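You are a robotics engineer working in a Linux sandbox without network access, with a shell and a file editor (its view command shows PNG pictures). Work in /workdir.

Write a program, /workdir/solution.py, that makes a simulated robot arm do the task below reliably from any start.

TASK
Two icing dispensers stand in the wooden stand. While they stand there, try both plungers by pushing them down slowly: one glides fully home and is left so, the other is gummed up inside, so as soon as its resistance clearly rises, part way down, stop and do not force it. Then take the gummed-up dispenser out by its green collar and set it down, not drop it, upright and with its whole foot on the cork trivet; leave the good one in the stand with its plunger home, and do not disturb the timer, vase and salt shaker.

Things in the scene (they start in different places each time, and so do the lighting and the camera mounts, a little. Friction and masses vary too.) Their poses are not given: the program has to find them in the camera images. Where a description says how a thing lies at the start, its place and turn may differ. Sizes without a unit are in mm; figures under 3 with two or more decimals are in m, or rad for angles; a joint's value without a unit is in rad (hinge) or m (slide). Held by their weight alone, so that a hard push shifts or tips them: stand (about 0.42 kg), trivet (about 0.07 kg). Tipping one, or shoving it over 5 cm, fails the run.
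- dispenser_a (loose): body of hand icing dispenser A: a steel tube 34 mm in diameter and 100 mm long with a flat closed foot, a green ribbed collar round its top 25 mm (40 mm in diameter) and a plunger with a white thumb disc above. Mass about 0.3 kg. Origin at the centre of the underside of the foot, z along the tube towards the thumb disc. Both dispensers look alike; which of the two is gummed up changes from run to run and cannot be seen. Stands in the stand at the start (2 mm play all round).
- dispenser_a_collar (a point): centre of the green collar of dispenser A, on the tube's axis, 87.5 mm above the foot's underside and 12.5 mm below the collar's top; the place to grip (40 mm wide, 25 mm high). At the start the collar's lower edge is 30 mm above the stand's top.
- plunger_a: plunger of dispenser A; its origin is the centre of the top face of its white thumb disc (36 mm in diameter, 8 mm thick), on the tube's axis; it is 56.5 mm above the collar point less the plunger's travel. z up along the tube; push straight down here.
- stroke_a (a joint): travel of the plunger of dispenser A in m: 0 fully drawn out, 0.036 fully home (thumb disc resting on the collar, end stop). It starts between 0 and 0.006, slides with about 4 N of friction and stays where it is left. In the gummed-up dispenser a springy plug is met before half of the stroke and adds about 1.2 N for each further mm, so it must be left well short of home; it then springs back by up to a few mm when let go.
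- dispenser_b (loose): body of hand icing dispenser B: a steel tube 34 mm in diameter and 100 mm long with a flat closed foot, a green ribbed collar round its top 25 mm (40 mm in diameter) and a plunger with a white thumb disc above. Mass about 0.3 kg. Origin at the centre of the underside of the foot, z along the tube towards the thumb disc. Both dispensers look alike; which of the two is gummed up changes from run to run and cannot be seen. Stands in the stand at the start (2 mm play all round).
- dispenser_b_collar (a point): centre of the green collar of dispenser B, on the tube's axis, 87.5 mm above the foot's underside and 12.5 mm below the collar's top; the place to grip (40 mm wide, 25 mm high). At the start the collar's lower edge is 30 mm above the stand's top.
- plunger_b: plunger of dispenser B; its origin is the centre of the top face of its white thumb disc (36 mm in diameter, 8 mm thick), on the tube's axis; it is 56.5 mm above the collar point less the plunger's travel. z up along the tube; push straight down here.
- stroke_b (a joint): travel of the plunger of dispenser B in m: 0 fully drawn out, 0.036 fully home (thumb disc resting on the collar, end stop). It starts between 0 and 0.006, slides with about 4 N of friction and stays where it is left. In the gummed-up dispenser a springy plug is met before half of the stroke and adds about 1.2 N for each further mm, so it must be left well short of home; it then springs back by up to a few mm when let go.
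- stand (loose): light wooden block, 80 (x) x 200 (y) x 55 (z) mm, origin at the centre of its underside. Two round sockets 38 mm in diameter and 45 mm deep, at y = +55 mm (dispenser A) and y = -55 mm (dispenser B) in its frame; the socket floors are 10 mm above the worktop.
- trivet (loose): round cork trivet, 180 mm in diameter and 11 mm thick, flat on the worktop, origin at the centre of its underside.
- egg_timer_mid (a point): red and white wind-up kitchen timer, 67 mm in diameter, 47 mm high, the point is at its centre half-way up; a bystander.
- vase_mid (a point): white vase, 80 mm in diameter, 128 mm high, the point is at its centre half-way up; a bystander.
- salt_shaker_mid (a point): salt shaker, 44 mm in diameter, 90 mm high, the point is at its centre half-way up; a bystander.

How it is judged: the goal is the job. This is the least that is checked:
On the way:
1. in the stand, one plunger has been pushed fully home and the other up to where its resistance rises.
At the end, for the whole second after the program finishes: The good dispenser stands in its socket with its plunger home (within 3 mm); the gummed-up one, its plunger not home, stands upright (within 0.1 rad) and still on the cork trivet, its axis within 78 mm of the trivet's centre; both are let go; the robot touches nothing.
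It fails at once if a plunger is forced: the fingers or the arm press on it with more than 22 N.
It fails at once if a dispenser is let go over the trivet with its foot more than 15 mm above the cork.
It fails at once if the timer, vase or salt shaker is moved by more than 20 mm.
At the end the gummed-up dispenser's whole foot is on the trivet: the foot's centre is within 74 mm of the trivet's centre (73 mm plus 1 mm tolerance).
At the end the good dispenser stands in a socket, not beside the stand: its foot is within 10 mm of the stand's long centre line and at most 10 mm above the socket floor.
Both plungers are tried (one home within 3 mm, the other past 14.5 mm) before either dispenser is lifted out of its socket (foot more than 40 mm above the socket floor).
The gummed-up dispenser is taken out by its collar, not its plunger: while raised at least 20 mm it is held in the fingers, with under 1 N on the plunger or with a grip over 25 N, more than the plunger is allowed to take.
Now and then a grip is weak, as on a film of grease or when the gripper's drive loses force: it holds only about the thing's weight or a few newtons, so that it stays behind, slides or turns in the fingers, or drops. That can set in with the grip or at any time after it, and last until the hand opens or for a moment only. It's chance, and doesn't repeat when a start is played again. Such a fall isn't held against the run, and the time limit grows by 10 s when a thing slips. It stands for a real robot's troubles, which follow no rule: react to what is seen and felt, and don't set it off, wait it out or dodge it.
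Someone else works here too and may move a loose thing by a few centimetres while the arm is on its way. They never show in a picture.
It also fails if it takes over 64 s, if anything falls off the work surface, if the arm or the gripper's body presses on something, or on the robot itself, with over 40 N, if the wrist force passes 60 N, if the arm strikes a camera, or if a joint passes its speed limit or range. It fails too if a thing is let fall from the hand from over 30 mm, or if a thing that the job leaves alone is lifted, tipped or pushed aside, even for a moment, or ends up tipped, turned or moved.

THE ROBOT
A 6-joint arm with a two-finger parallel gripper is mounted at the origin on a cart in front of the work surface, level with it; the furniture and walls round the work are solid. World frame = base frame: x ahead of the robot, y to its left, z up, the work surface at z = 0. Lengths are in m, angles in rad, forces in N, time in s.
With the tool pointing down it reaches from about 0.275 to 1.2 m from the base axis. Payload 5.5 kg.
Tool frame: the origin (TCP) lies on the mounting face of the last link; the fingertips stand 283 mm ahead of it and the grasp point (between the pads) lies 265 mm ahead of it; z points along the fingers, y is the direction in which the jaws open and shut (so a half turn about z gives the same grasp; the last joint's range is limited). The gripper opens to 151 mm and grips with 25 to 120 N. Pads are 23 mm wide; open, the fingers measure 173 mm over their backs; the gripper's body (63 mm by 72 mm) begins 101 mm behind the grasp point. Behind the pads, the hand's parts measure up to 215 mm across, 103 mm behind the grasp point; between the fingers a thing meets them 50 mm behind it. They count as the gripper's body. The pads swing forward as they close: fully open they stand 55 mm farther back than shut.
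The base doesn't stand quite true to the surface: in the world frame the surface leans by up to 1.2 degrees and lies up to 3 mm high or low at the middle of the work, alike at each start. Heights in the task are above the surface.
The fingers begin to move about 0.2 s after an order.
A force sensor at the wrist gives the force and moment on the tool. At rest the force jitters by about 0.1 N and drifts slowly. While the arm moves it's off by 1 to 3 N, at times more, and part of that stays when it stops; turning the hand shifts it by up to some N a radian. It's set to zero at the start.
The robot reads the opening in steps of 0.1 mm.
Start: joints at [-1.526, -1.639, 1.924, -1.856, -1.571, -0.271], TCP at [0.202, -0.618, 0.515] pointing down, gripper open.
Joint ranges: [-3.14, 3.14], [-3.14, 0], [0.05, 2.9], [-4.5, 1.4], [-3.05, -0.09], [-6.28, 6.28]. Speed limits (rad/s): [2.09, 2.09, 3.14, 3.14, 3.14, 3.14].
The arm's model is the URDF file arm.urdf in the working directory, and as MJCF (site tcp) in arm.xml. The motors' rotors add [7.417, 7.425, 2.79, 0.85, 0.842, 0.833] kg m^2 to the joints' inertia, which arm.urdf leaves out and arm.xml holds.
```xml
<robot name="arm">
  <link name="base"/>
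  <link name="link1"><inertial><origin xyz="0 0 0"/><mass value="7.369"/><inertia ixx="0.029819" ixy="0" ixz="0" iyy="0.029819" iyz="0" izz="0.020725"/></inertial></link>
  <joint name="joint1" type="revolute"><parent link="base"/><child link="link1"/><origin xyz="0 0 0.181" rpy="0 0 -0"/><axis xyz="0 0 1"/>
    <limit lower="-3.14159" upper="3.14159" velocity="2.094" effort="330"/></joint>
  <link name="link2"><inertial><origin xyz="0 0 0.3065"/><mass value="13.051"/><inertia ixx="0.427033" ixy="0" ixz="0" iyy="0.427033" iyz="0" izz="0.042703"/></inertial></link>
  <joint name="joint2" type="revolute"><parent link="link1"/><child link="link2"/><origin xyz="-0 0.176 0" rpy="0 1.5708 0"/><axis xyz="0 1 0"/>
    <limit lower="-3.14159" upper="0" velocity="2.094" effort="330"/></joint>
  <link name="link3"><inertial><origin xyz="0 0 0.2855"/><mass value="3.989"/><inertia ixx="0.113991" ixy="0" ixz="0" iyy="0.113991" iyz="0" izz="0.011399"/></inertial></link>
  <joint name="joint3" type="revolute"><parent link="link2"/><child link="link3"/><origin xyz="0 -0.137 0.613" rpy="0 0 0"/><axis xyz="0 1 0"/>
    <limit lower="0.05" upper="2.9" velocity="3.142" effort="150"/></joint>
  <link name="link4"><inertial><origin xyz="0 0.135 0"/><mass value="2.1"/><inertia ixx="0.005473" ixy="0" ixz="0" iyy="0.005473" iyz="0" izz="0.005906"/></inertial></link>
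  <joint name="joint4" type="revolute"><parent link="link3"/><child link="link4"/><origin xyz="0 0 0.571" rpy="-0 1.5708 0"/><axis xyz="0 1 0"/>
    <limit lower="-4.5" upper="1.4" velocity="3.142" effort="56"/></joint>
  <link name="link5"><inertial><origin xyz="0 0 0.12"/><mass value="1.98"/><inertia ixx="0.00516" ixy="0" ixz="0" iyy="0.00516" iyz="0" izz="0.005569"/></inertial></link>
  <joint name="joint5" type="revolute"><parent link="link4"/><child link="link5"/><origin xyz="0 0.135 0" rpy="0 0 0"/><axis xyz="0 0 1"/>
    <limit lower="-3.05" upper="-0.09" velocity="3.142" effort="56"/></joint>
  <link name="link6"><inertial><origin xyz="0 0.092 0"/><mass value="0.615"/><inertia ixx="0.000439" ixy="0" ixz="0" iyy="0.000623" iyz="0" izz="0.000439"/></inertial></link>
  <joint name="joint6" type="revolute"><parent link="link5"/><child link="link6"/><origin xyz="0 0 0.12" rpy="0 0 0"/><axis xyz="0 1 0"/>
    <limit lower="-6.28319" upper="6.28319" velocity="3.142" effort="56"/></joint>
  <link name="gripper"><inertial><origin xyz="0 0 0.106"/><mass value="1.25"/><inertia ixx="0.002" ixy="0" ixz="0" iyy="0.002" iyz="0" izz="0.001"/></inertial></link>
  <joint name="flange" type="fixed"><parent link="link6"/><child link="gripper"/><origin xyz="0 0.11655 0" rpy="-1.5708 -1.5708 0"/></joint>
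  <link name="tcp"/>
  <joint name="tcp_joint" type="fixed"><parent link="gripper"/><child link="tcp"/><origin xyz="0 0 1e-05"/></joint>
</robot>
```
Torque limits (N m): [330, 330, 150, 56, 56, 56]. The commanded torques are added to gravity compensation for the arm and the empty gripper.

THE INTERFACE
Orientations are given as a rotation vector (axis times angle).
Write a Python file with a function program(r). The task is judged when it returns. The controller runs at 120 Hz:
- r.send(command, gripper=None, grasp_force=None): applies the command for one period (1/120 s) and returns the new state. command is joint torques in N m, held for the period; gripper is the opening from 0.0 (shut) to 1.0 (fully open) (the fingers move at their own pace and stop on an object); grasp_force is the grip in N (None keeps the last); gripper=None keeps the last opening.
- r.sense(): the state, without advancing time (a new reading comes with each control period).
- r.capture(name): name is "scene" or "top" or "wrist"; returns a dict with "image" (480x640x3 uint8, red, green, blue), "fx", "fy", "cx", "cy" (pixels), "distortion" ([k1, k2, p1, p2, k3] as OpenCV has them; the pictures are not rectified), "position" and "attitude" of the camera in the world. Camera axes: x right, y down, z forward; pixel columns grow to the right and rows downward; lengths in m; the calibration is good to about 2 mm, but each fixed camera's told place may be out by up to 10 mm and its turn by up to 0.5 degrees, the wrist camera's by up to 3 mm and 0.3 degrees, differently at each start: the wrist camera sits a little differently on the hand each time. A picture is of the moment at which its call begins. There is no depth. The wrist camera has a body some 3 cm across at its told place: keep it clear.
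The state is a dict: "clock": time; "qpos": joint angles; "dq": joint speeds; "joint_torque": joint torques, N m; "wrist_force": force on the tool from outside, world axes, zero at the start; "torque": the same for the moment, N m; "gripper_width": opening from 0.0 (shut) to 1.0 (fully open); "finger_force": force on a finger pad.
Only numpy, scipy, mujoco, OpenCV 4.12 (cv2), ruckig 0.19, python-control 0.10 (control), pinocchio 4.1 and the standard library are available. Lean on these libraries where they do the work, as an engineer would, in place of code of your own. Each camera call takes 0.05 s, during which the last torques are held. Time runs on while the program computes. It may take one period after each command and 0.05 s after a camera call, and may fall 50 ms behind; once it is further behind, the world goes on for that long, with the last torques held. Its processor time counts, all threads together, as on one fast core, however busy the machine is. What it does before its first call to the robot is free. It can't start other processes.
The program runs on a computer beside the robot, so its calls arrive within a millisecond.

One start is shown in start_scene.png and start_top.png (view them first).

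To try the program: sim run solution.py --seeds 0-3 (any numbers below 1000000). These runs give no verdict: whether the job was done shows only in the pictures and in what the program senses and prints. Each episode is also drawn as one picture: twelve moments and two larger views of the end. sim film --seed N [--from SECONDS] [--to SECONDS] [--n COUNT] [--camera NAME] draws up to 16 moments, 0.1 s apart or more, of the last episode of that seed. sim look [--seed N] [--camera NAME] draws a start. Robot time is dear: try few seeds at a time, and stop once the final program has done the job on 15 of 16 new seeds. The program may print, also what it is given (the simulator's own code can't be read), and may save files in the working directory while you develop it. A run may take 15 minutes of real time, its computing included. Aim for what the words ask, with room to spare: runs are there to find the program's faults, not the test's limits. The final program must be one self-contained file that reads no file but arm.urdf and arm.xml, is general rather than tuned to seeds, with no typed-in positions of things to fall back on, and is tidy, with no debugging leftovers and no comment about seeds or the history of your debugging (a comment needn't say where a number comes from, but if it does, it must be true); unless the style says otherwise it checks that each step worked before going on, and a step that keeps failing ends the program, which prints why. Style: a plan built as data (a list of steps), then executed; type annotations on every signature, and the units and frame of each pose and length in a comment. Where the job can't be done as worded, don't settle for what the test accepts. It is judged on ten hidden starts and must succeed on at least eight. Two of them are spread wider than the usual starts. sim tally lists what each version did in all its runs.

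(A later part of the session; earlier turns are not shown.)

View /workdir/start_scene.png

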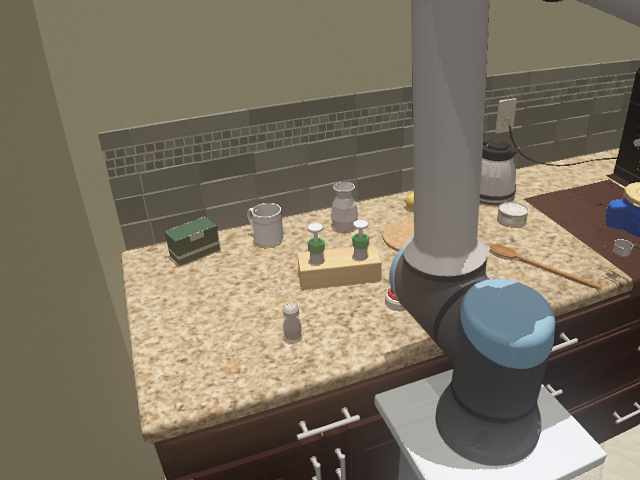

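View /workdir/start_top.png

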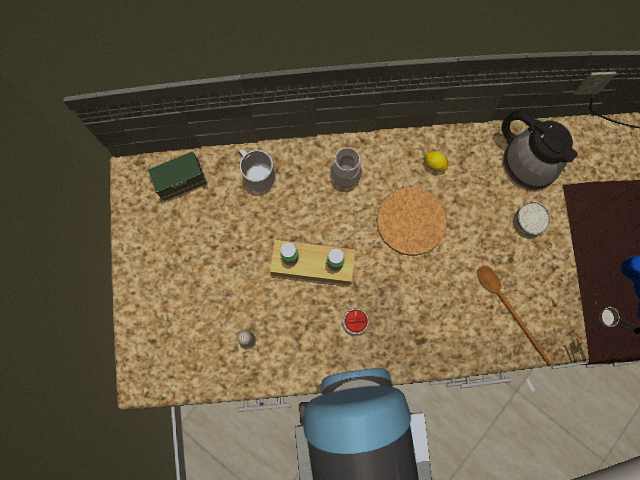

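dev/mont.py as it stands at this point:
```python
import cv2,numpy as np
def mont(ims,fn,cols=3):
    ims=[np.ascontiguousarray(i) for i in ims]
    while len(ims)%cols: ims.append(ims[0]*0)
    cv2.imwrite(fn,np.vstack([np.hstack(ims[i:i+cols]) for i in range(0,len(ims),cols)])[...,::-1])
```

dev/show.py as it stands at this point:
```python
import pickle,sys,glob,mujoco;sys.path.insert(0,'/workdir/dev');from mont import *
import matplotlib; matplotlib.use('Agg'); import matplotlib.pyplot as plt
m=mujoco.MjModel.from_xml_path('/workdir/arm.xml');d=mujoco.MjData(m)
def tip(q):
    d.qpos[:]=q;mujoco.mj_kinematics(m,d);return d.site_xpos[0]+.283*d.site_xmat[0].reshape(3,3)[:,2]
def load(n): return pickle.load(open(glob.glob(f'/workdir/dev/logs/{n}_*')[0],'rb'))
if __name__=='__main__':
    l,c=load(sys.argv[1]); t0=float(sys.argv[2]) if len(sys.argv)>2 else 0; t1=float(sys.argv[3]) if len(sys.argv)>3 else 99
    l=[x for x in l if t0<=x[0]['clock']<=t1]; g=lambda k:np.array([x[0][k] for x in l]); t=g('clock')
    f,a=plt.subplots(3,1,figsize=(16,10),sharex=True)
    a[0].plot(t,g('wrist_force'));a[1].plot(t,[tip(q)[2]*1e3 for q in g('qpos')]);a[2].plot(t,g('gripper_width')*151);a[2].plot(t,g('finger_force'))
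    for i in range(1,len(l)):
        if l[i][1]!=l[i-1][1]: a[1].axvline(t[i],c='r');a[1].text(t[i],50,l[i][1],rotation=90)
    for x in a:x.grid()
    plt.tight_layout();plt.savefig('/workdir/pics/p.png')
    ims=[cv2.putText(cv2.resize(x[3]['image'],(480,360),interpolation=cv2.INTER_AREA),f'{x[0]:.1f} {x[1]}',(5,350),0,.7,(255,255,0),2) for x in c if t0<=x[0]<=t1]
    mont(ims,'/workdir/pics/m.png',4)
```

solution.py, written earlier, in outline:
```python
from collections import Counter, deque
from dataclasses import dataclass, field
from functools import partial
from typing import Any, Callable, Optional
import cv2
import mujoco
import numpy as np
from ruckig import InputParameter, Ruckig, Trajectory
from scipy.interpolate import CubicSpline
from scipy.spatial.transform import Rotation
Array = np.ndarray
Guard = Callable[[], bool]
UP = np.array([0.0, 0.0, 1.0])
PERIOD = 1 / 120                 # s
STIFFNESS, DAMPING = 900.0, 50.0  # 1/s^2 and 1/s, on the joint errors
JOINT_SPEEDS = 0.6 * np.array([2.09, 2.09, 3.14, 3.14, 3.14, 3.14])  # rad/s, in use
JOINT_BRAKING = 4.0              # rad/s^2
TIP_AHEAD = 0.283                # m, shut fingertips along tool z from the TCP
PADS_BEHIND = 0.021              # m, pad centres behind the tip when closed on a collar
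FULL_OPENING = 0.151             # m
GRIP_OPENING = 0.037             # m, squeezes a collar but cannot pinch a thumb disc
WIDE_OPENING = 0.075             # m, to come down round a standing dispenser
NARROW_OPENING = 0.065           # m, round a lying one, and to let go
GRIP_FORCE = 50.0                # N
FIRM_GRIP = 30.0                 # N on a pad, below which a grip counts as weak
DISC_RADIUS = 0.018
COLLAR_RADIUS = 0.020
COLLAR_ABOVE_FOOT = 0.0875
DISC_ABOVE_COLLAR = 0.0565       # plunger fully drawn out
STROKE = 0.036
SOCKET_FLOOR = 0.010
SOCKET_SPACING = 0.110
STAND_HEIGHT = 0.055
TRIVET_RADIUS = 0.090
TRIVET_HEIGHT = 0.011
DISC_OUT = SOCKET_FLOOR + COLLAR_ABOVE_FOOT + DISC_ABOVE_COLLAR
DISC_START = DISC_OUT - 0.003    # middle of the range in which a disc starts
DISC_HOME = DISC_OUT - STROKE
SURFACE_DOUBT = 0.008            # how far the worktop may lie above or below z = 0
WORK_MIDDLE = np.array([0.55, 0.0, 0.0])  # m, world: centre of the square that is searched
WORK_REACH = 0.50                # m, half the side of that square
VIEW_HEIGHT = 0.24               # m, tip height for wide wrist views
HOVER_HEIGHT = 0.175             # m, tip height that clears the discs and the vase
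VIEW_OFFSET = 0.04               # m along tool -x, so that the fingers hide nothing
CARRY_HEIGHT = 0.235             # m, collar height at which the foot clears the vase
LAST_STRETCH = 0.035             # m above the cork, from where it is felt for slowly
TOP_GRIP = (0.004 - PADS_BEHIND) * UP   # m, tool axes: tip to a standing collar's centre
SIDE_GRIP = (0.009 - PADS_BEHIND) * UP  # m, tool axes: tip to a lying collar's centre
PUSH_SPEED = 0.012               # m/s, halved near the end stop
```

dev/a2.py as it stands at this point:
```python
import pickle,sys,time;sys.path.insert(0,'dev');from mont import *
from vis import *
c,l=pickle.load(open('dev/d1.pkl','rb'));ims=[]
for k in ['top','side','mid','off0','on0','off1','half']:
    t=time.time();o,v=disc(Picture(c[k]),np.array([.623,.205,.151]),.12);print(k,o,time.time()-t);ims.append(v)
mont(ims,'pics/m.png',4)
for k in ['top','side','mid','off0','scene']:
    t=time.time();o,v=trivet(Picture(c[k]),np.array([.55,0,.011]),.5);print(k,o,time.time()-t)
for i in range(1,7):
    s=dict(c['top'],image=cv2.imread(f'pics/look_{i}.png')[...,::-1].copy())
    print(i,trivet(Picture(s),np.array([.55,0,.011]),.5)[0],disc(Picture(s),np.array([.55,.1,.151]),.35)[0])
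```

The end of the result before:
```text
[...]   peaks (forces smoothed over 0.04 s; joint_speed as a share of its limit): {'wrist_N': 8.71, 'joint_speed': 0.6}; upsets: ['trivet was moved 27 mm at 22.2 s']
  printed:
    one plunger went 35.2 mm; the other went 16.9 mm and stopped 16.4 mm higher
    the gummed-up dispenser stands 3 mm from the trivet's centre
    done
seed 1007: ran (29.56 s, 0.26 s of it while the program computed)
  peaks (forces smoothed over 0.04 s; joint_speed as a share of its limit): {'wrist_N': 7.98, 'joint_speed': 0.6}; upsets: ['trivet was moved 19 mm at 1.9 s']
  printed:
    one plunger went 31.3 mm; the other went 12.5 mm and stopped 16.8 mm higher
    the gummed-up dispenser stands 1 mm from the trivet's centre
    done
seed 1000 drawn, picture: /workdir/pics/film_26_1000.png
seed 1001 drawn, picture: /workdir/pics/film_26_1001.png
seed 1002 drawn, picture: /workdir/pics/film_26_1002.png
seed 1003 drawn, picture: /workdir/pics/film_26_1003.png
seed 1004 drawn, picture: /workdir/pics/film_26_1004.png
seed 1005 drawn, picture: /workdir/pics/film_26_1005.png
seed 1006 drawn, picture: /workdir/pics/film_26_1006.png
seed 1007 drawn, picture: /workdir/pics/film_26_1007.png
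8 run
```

```bash
cd /workdir; sim run solution.py --seeds 1008-1015 | grep -v drawn; python3 -c "
import cv2,glob,sys;sys.path.insert(0,'dev');from mont import *
ims=[]
for s in range(1000,1016):
    im=cv2.imread(glob.glob(f'pics/film_*_{s}.png')[0])[...,::-1]
    ims.append(cv2.putText(np.hstack([im[690:990,150:450],im[760:1060,700:1100]]),str(s),(5,290),0,.9,(255,255,0),2))
mont(ims,'pics/m.png',3)"; sim tally | tail -8
```

View /workdir/pics/m.png

```text
seed 1008: ran (29.09 s, 0.37 s of it while the program computed)
  peaks (forces smoothed over 0.04 s; joint_speed as a share of its limit): {'wrist_N': 8.36, 'joint_speed': 0.6}; upsets: ['trivet was moved 19 mm at 21.4 s']
  printed:
    one plunger went 34.3 mm; the other went 17.8 mm and stopped 19.1 mm higher
    the gummed-up dispenser stands 1 mm from the trivet's centre
    done
seed 1009: ran (28.66 s, 0.53 s of it while the program computed)
  peaks (forces smoothed over 0.04 s; joint_speed as a share of its limit): {'wrist_N': 8.46, 'joint_speed': 0.6}; upsets: ['trivet was moved 32 mm at 2.1 s']
  printed:
    one plunger went 33.9 mm; the other went 12.5 mm and stopped 16.2 mm higher
    the gummed-up dispenser stands 3 mm from the trivet's centre
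    done
seed 1010: ran (29.37 s, 0.42 s of it while the program computed)
  peaks (forces smoothed over 0.04 s; joint_speed as a share of its limit): {'wrist_N': 8.32, 'joint_speed': 0.6}
  printed:
    one plunger went 33.3 mm; the other went 16.6 mm and stopped 19.1 mm higher
    the gummed-up dispenser stands 2 mm from the trivet's centre
    done
seed 1011: ran (31.22 s, 0.48 s of it while the program computed)
  peaks (forces smoothed over 0.04 s; joint_speed as a share of its limit): {'wrist_N': 8.45, 'joint_speed': 0.6}; upsets: ['trivet was moved 32 mm at 23.5 s']
  printed:
    one plunger went 35.4 mm; the other went 14.4 mm and stopped 16.7 mm higher
    the gummed-up dispenser stands 3 mm from the trivet's centre
    done
seed 1012: ran (28.45 s, 0.09 s of it while the program computed)
  peaks (forces smoothed over 0.04 s; joint_speed as a share of its limit): {'wrist_N': 8.45, 'joint_speed': 0.6}
  printed:
    one plunger went 33.7 mm; the other went 16.4 mm and stopped 16.0 mm higher
    the gummed-up dispenser stands 0 mm from the trivet's centre
    done
seed 1013: ran (28.37 s, 0.16 s of it while the program computed)
  peaks (forces smoothed over 0.04 s; joint_speed as a share of its limit): {'wrist_N': 8.51, 'joint_speed': 0.6}; upsets: ['trivet was moved 30 mm at 21.1 s']
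  printed:
    one plunger went 31.1 mm; the other went 12.4 mm and stopped 16.1 mm higher
    the gummed-up dispenser stands 2 mm from the trivet's centre
    done
seed 1014: ran (28.46 s, 0.2 s of it while the program computed)
  peaks (forces smoothed over 0.04 s; joint_speed as a share of its limit): {'wrist_N': 8.14, 'joint_speed': 0.6}
  printed:
    one plunger went 35.7 mm; the other went 14.2 mm and stopped 16.4 mm higher
    the gummed-up dispenser stands 2 mm from the trivet's centre
    done
seed 1015: ran (28.81 s, 0.18 s of it while the program computed)
  peaks (forces smoothed over 0.04 s; joint_speed as a share of its limit): {'wrist_N': 8.11, 'joint_speed': 0.6}; upsets: ['trivet was moved 29 mm at 21.5 s']
  printed:
    one plunger went 31.9 mm; the other went 16.4 mm and stopped 16.8 mm higher
    the gummed-up dispenser stands 4 mm from the trivet's centre
    done
8 run
version 5, dev/cur.py: 6 runs, on seeds 3-8; peak wrist force 9 N, highest fall 1 mm, largest shift of a thing to be left alone 476 mm
version 6, dev/cur.py: 2 runs, on seeds 4-5; peak wrist force 10 N, highest fall 67 mm, largest shift of a thing to be left alone 369 mm
version 7, dev/cur.py: 1 runs, on seeds 5; peak wrist force 8 N, highest fall 1 mm, largest shift of a thing to be left alone 476 mm
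version 8, dev/cur.py: 1 runs, on seeds 4; peak wrist force 8 N, highest fall 123 mm, largest shift of a thing to be left alone 356 mm
version 9, dev/cur.py: 1 runs, on seeds 1; peak wrist force 8 N, highest fall 111 mm, largest shift of a thing to be left alone 304 mm
version 10, dev/cur.py: 1 runs, on seeds 9; peak wrist force 9 N, highest fall 34 mm, largest shift of a thing to be left alone 189 mm
version 11, dev/cur.py: 1 runs, on seeds 10; peak wrist force 8 N, highest fall 93 mm, largest shift of a thing to be left alone 363 mm
version 12, solution.py as it stands: 16 runs, on seeds 1000-1015; peak wrist force 9 N, highest fall 1 mm, largest shift of a thing to be left alone 478 mm
```

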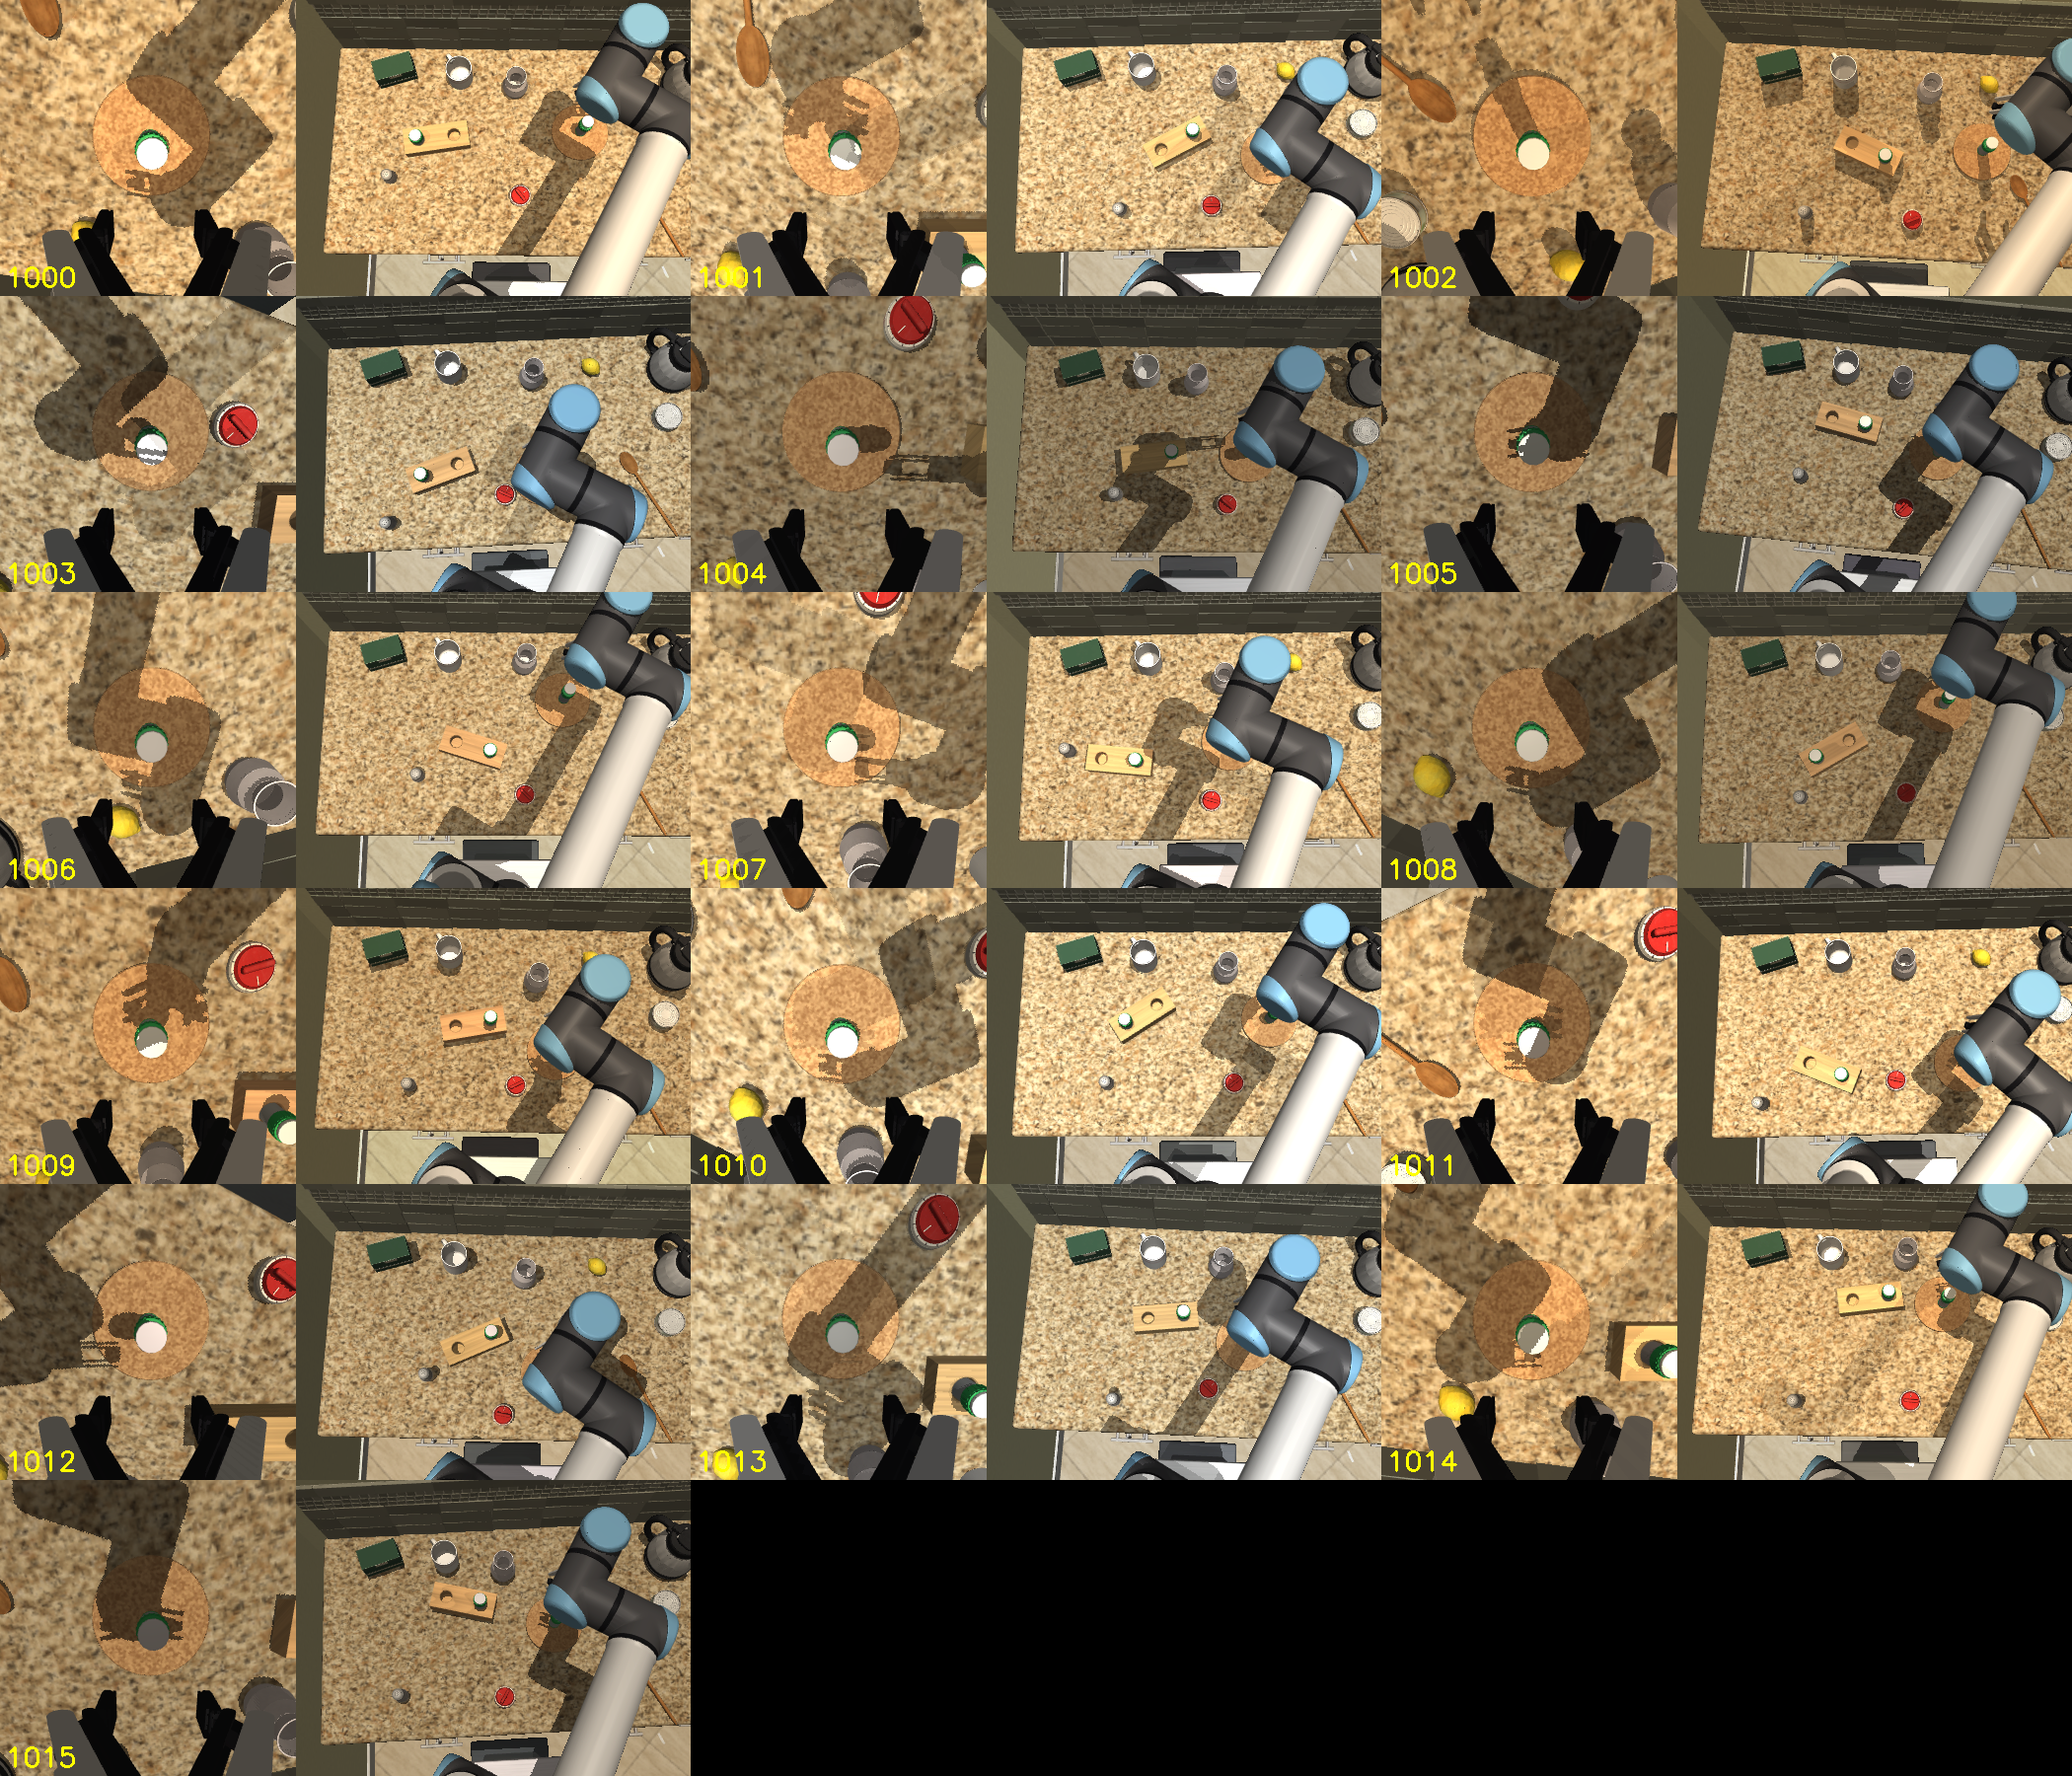

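```bash
cd /workdir; sim tally | head -6; cat > dev/a10.py <<'E'
import sys,glob,os;sys.path[:0]=['dev','.'];from show import *
from solution import *
import solution
for n,name in((1643,'v7 (476)'),(1666,'v8 (356)'),(1688,'v9 (304)'),(1788,'v10 (189)'),(1809,'v11 (363)')):
    l,c=load(n); P=lambda tag,i:tip([x for x in l if x[1]==tag][i][0]['qpos'])
    print(name,'pick to place',round(apart(P('lift',0),P('set down',-1))*1e3),'mm')
class A:
    tip=np.array([.5,0,.3])
    def move(s,*a,**k): pass
for n in (1666,1688,1788,1809):
    l,c=load(n); low=[min((tip(x[0]['qpos']) for x in l if x[1]==k),key=lambda p:p[2]) for k in('try first plunger','try second plunger')]
    good,bad=sorted(low,key=lambda p:p[2]); L=[x for x in c if x[1]=='locate']
    for i in range(0,len(L),2):
        j=Job(A()); j.floor=good[2]-DISC_HOME; j.good_collar=at_height(good,j.floor+.0975); j.disc_gap=bad[2]+.001-j.good_collar[2]
        j.trivet=at_height(tip([x for x in l if x[1]=='set down'][-1][0]['qpos']),j.floor+.011)
        pics=[Picture(x[3]) for x in L[i:i+2]]; g=at_height((pics[0].position+pics[1].position)/2,.055)
        solution.search=lambda job:(pics,[find_collar(p,g,.25,j.good_collar) for p in pics]); print(n,end=' '); locate(j)
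E
python3 dev/a10.py
python3 -c "
import cv2,glob,subprocess,sys,numpy as np;sys.path.insert(0,'dev');from mont import *
ims=[]
for s in (1000,1002,1006,1007,1008,1011):
    f=subprocess.check_output(['sim','look','--seed',str(s),'--camera','top'],text=True).split()[1]
    e=cv2.imread(glob.glob(f'pics/film_*_{s}.png')[0])[675:,600:]; a=cv2.resize(cv2.imread(f),e.shape[1::-1])
    ims.append(cv2.addWeighted(a,.5,e,.5,0)[...,::-1])
mont(ims,'pics/m.png',3)"; rm -rf __pycache__; grep -n -i "seed\|debug" solution.py; wc -l solution.py
```

View /workdir/pics/m.png

```text
version 1, dev/p0.py: 1 runs, on seeds 1; peak wrist force 0 N, highest fall 0 mm, largest shift of a thing to be left alone 0 mm
version 2, dev/p1.py: 1 runs, on seeds 1; peak wrist force 2 N, highest fall 0 mm, largest shift of a thing to be left alone 0 mm
version 3, dev/p2.py: 1 runs, on seeds 2; peak wrist force 26 N, highest fall 1 mm, largest shift of a thing to be left alone 215 mm
version 4, dev/cur.py: 2 runs, on seeds 0-1; peak wrist force 8 N, highest fall 1 mm, largest shift of a thing to be left alone 520 mm
version 5, dev/cur.py: 6 runs, on seeds 3-8; peak wrist force 9 N, highest fall 1 mm, largest shift of a thing to be left alone 476 mm
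version 6, dev/cur.py: 2 runs, on seeds 4-5; peak wrist force 10 N, highest fall 67 mm, largest shift of a thing to be left alone 369 mm
v7 (476) pick to place 478 mm
v8 (356) pick to place 364 mm
v9 (304) pick to place 310 mm
v10 (189) pick to place 189 mm
v11 (363) pick to place 362 mm
1666 dispenser found lying, collar at [0.558 0.004 0.016] m
1666 dispenser found lying, collar at [ 0.517 -0.173  0.027] m
1688 dispenser found lying, collar at [ 0.518 -0.171  0.029] m
1788 dispenser found standing, collar at [ 0.595 -0.084  0.096] m
1809 dispenser found standing, collar at [0.596 0.144 0.097] m
959 solution.py
```

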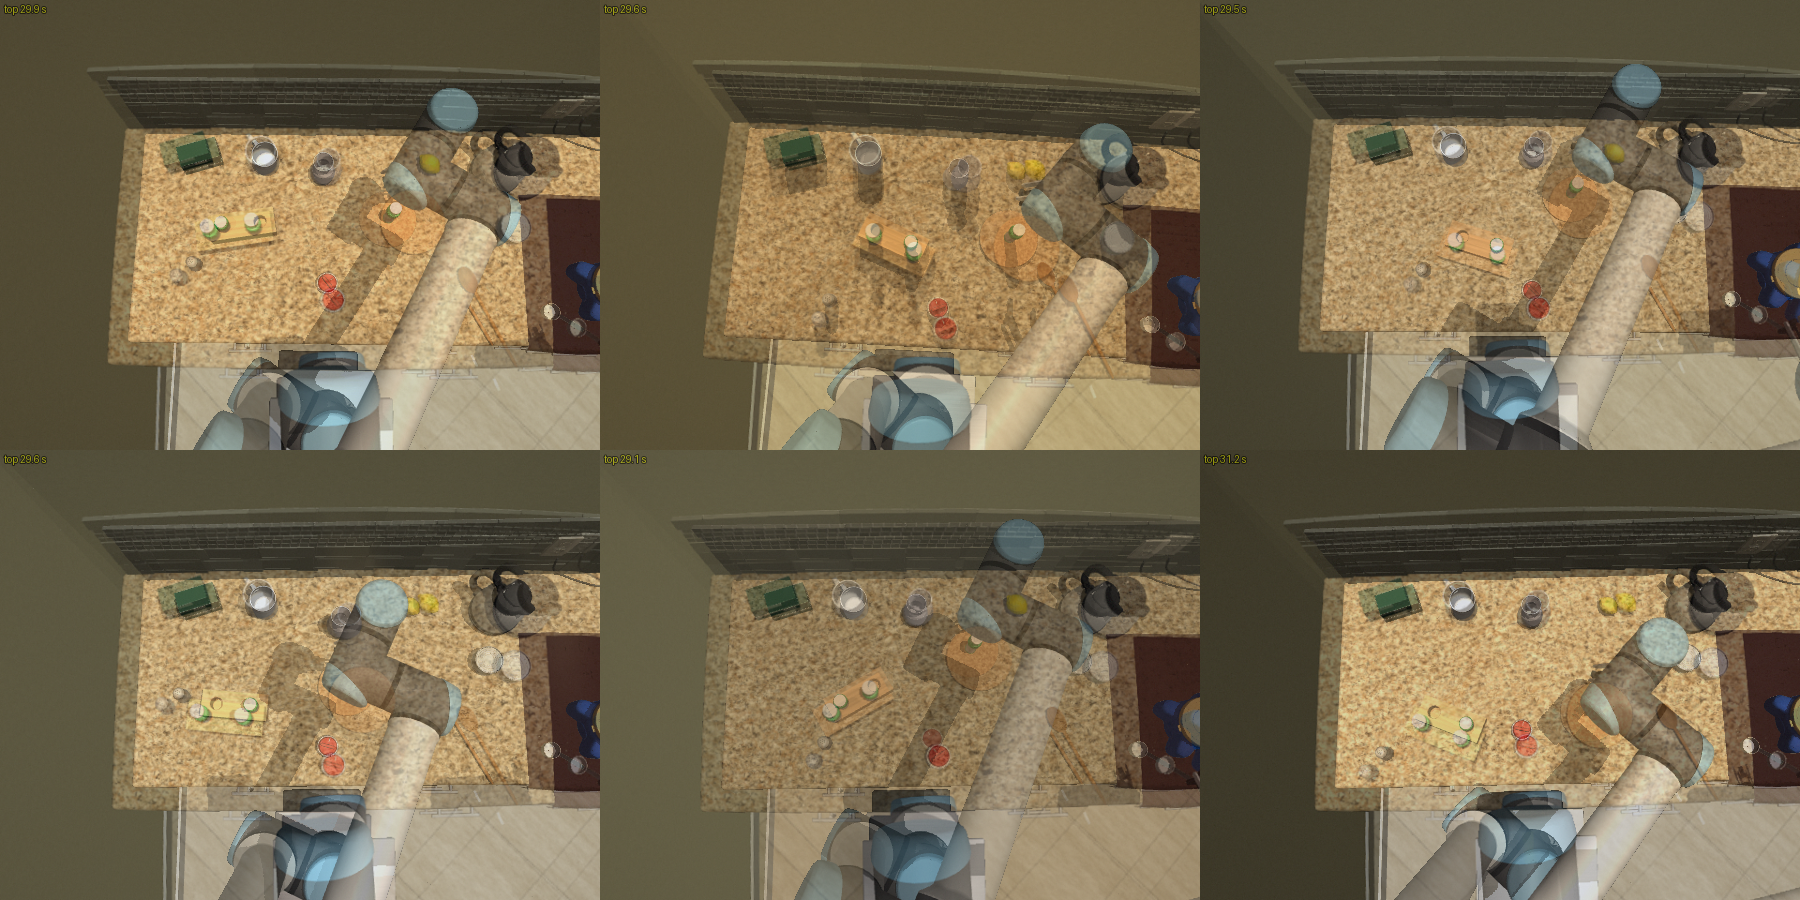

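```bash
cd /workdir; python3 -c "
import cv2,glob,subprocess,sys,numpy as np;sys.path.insert(0,'dev');from mont import *
ims=[];S=cv2.SIFT_create(6000)
for s in range(1000,1016):
    f=subprocess.check_output(['sim','look','--seed',str(s),'--camera','top'],text=True).split()[1]
    e=cv2.imread(glob.glob(f'pics/film_*_{s}.png')[0])[675:,600:]; a=cv2.imread(f)
    k1,d1=S.detectAndCompute(a,None);k2,d2=S.detectAndCompute(e,None)
    M=[m for m,n in cv2.BFMatcher().knnMatch(d1,d2,k=2) if m.distance<.75*n.distance]
    H,_=cv2.findHomography(np.float32([k1[m.queryIdx].pt for m in M]),np.float32([k2[m.trainIdx].pt for m in M]),cv2.RANSAC,1.5)
    o=cv2.addWeighted(cv2.warpPerspective(a,H,e.shape[1::-1]),.5,e,.5,0)[110:350,130:450,::-1]
    ims.append(cv2.resize(o,None,fx=1.5,fy=1.5))
mont(ims,'pics/m.png',4)"
```

View /workdir/pics/m.png

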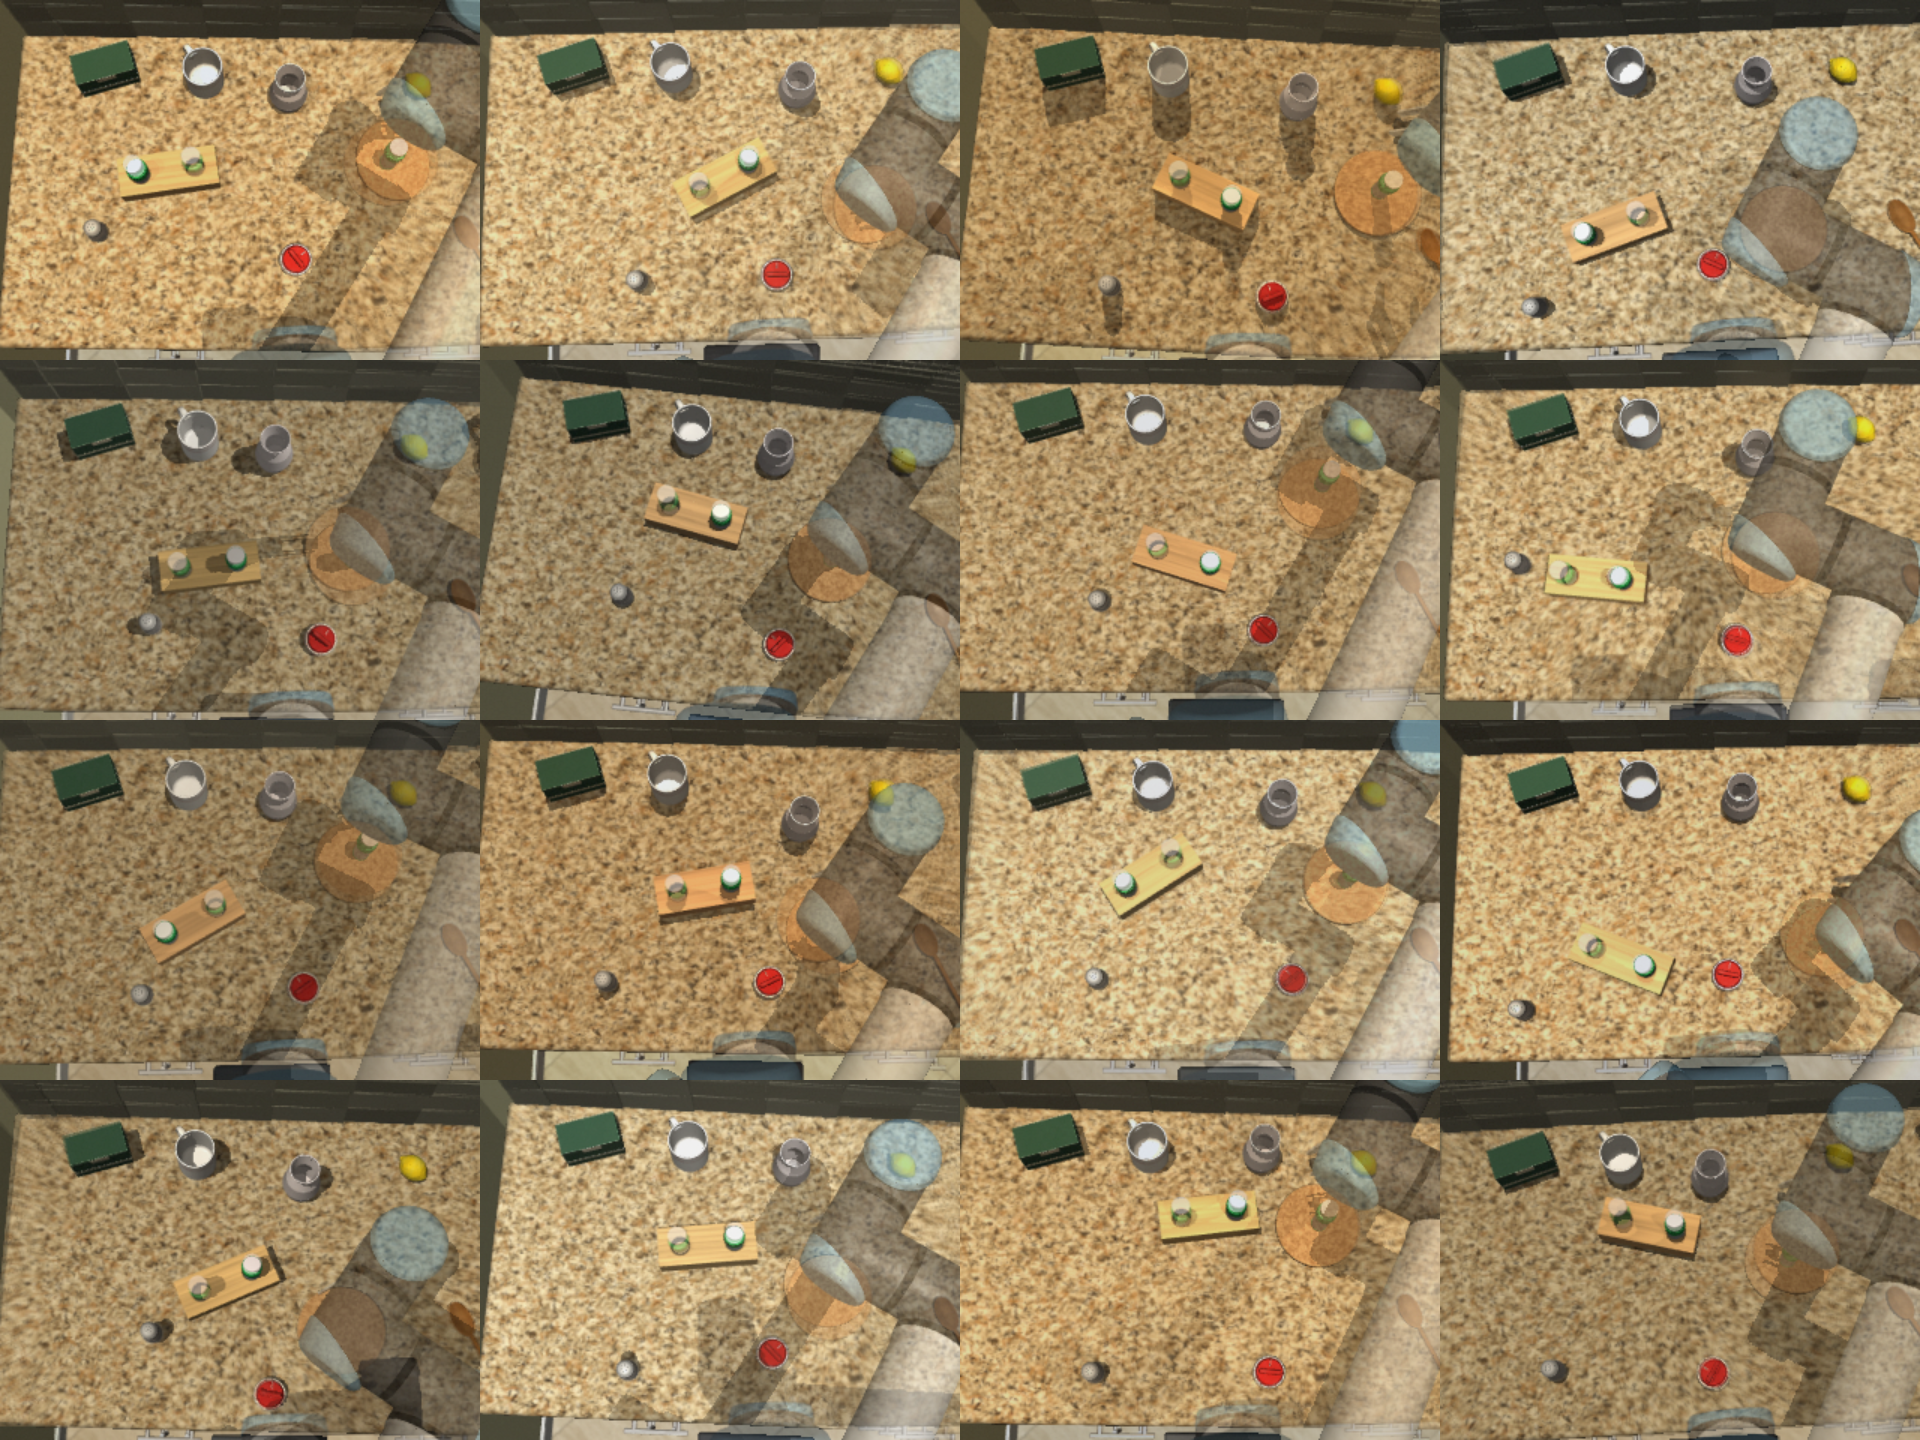

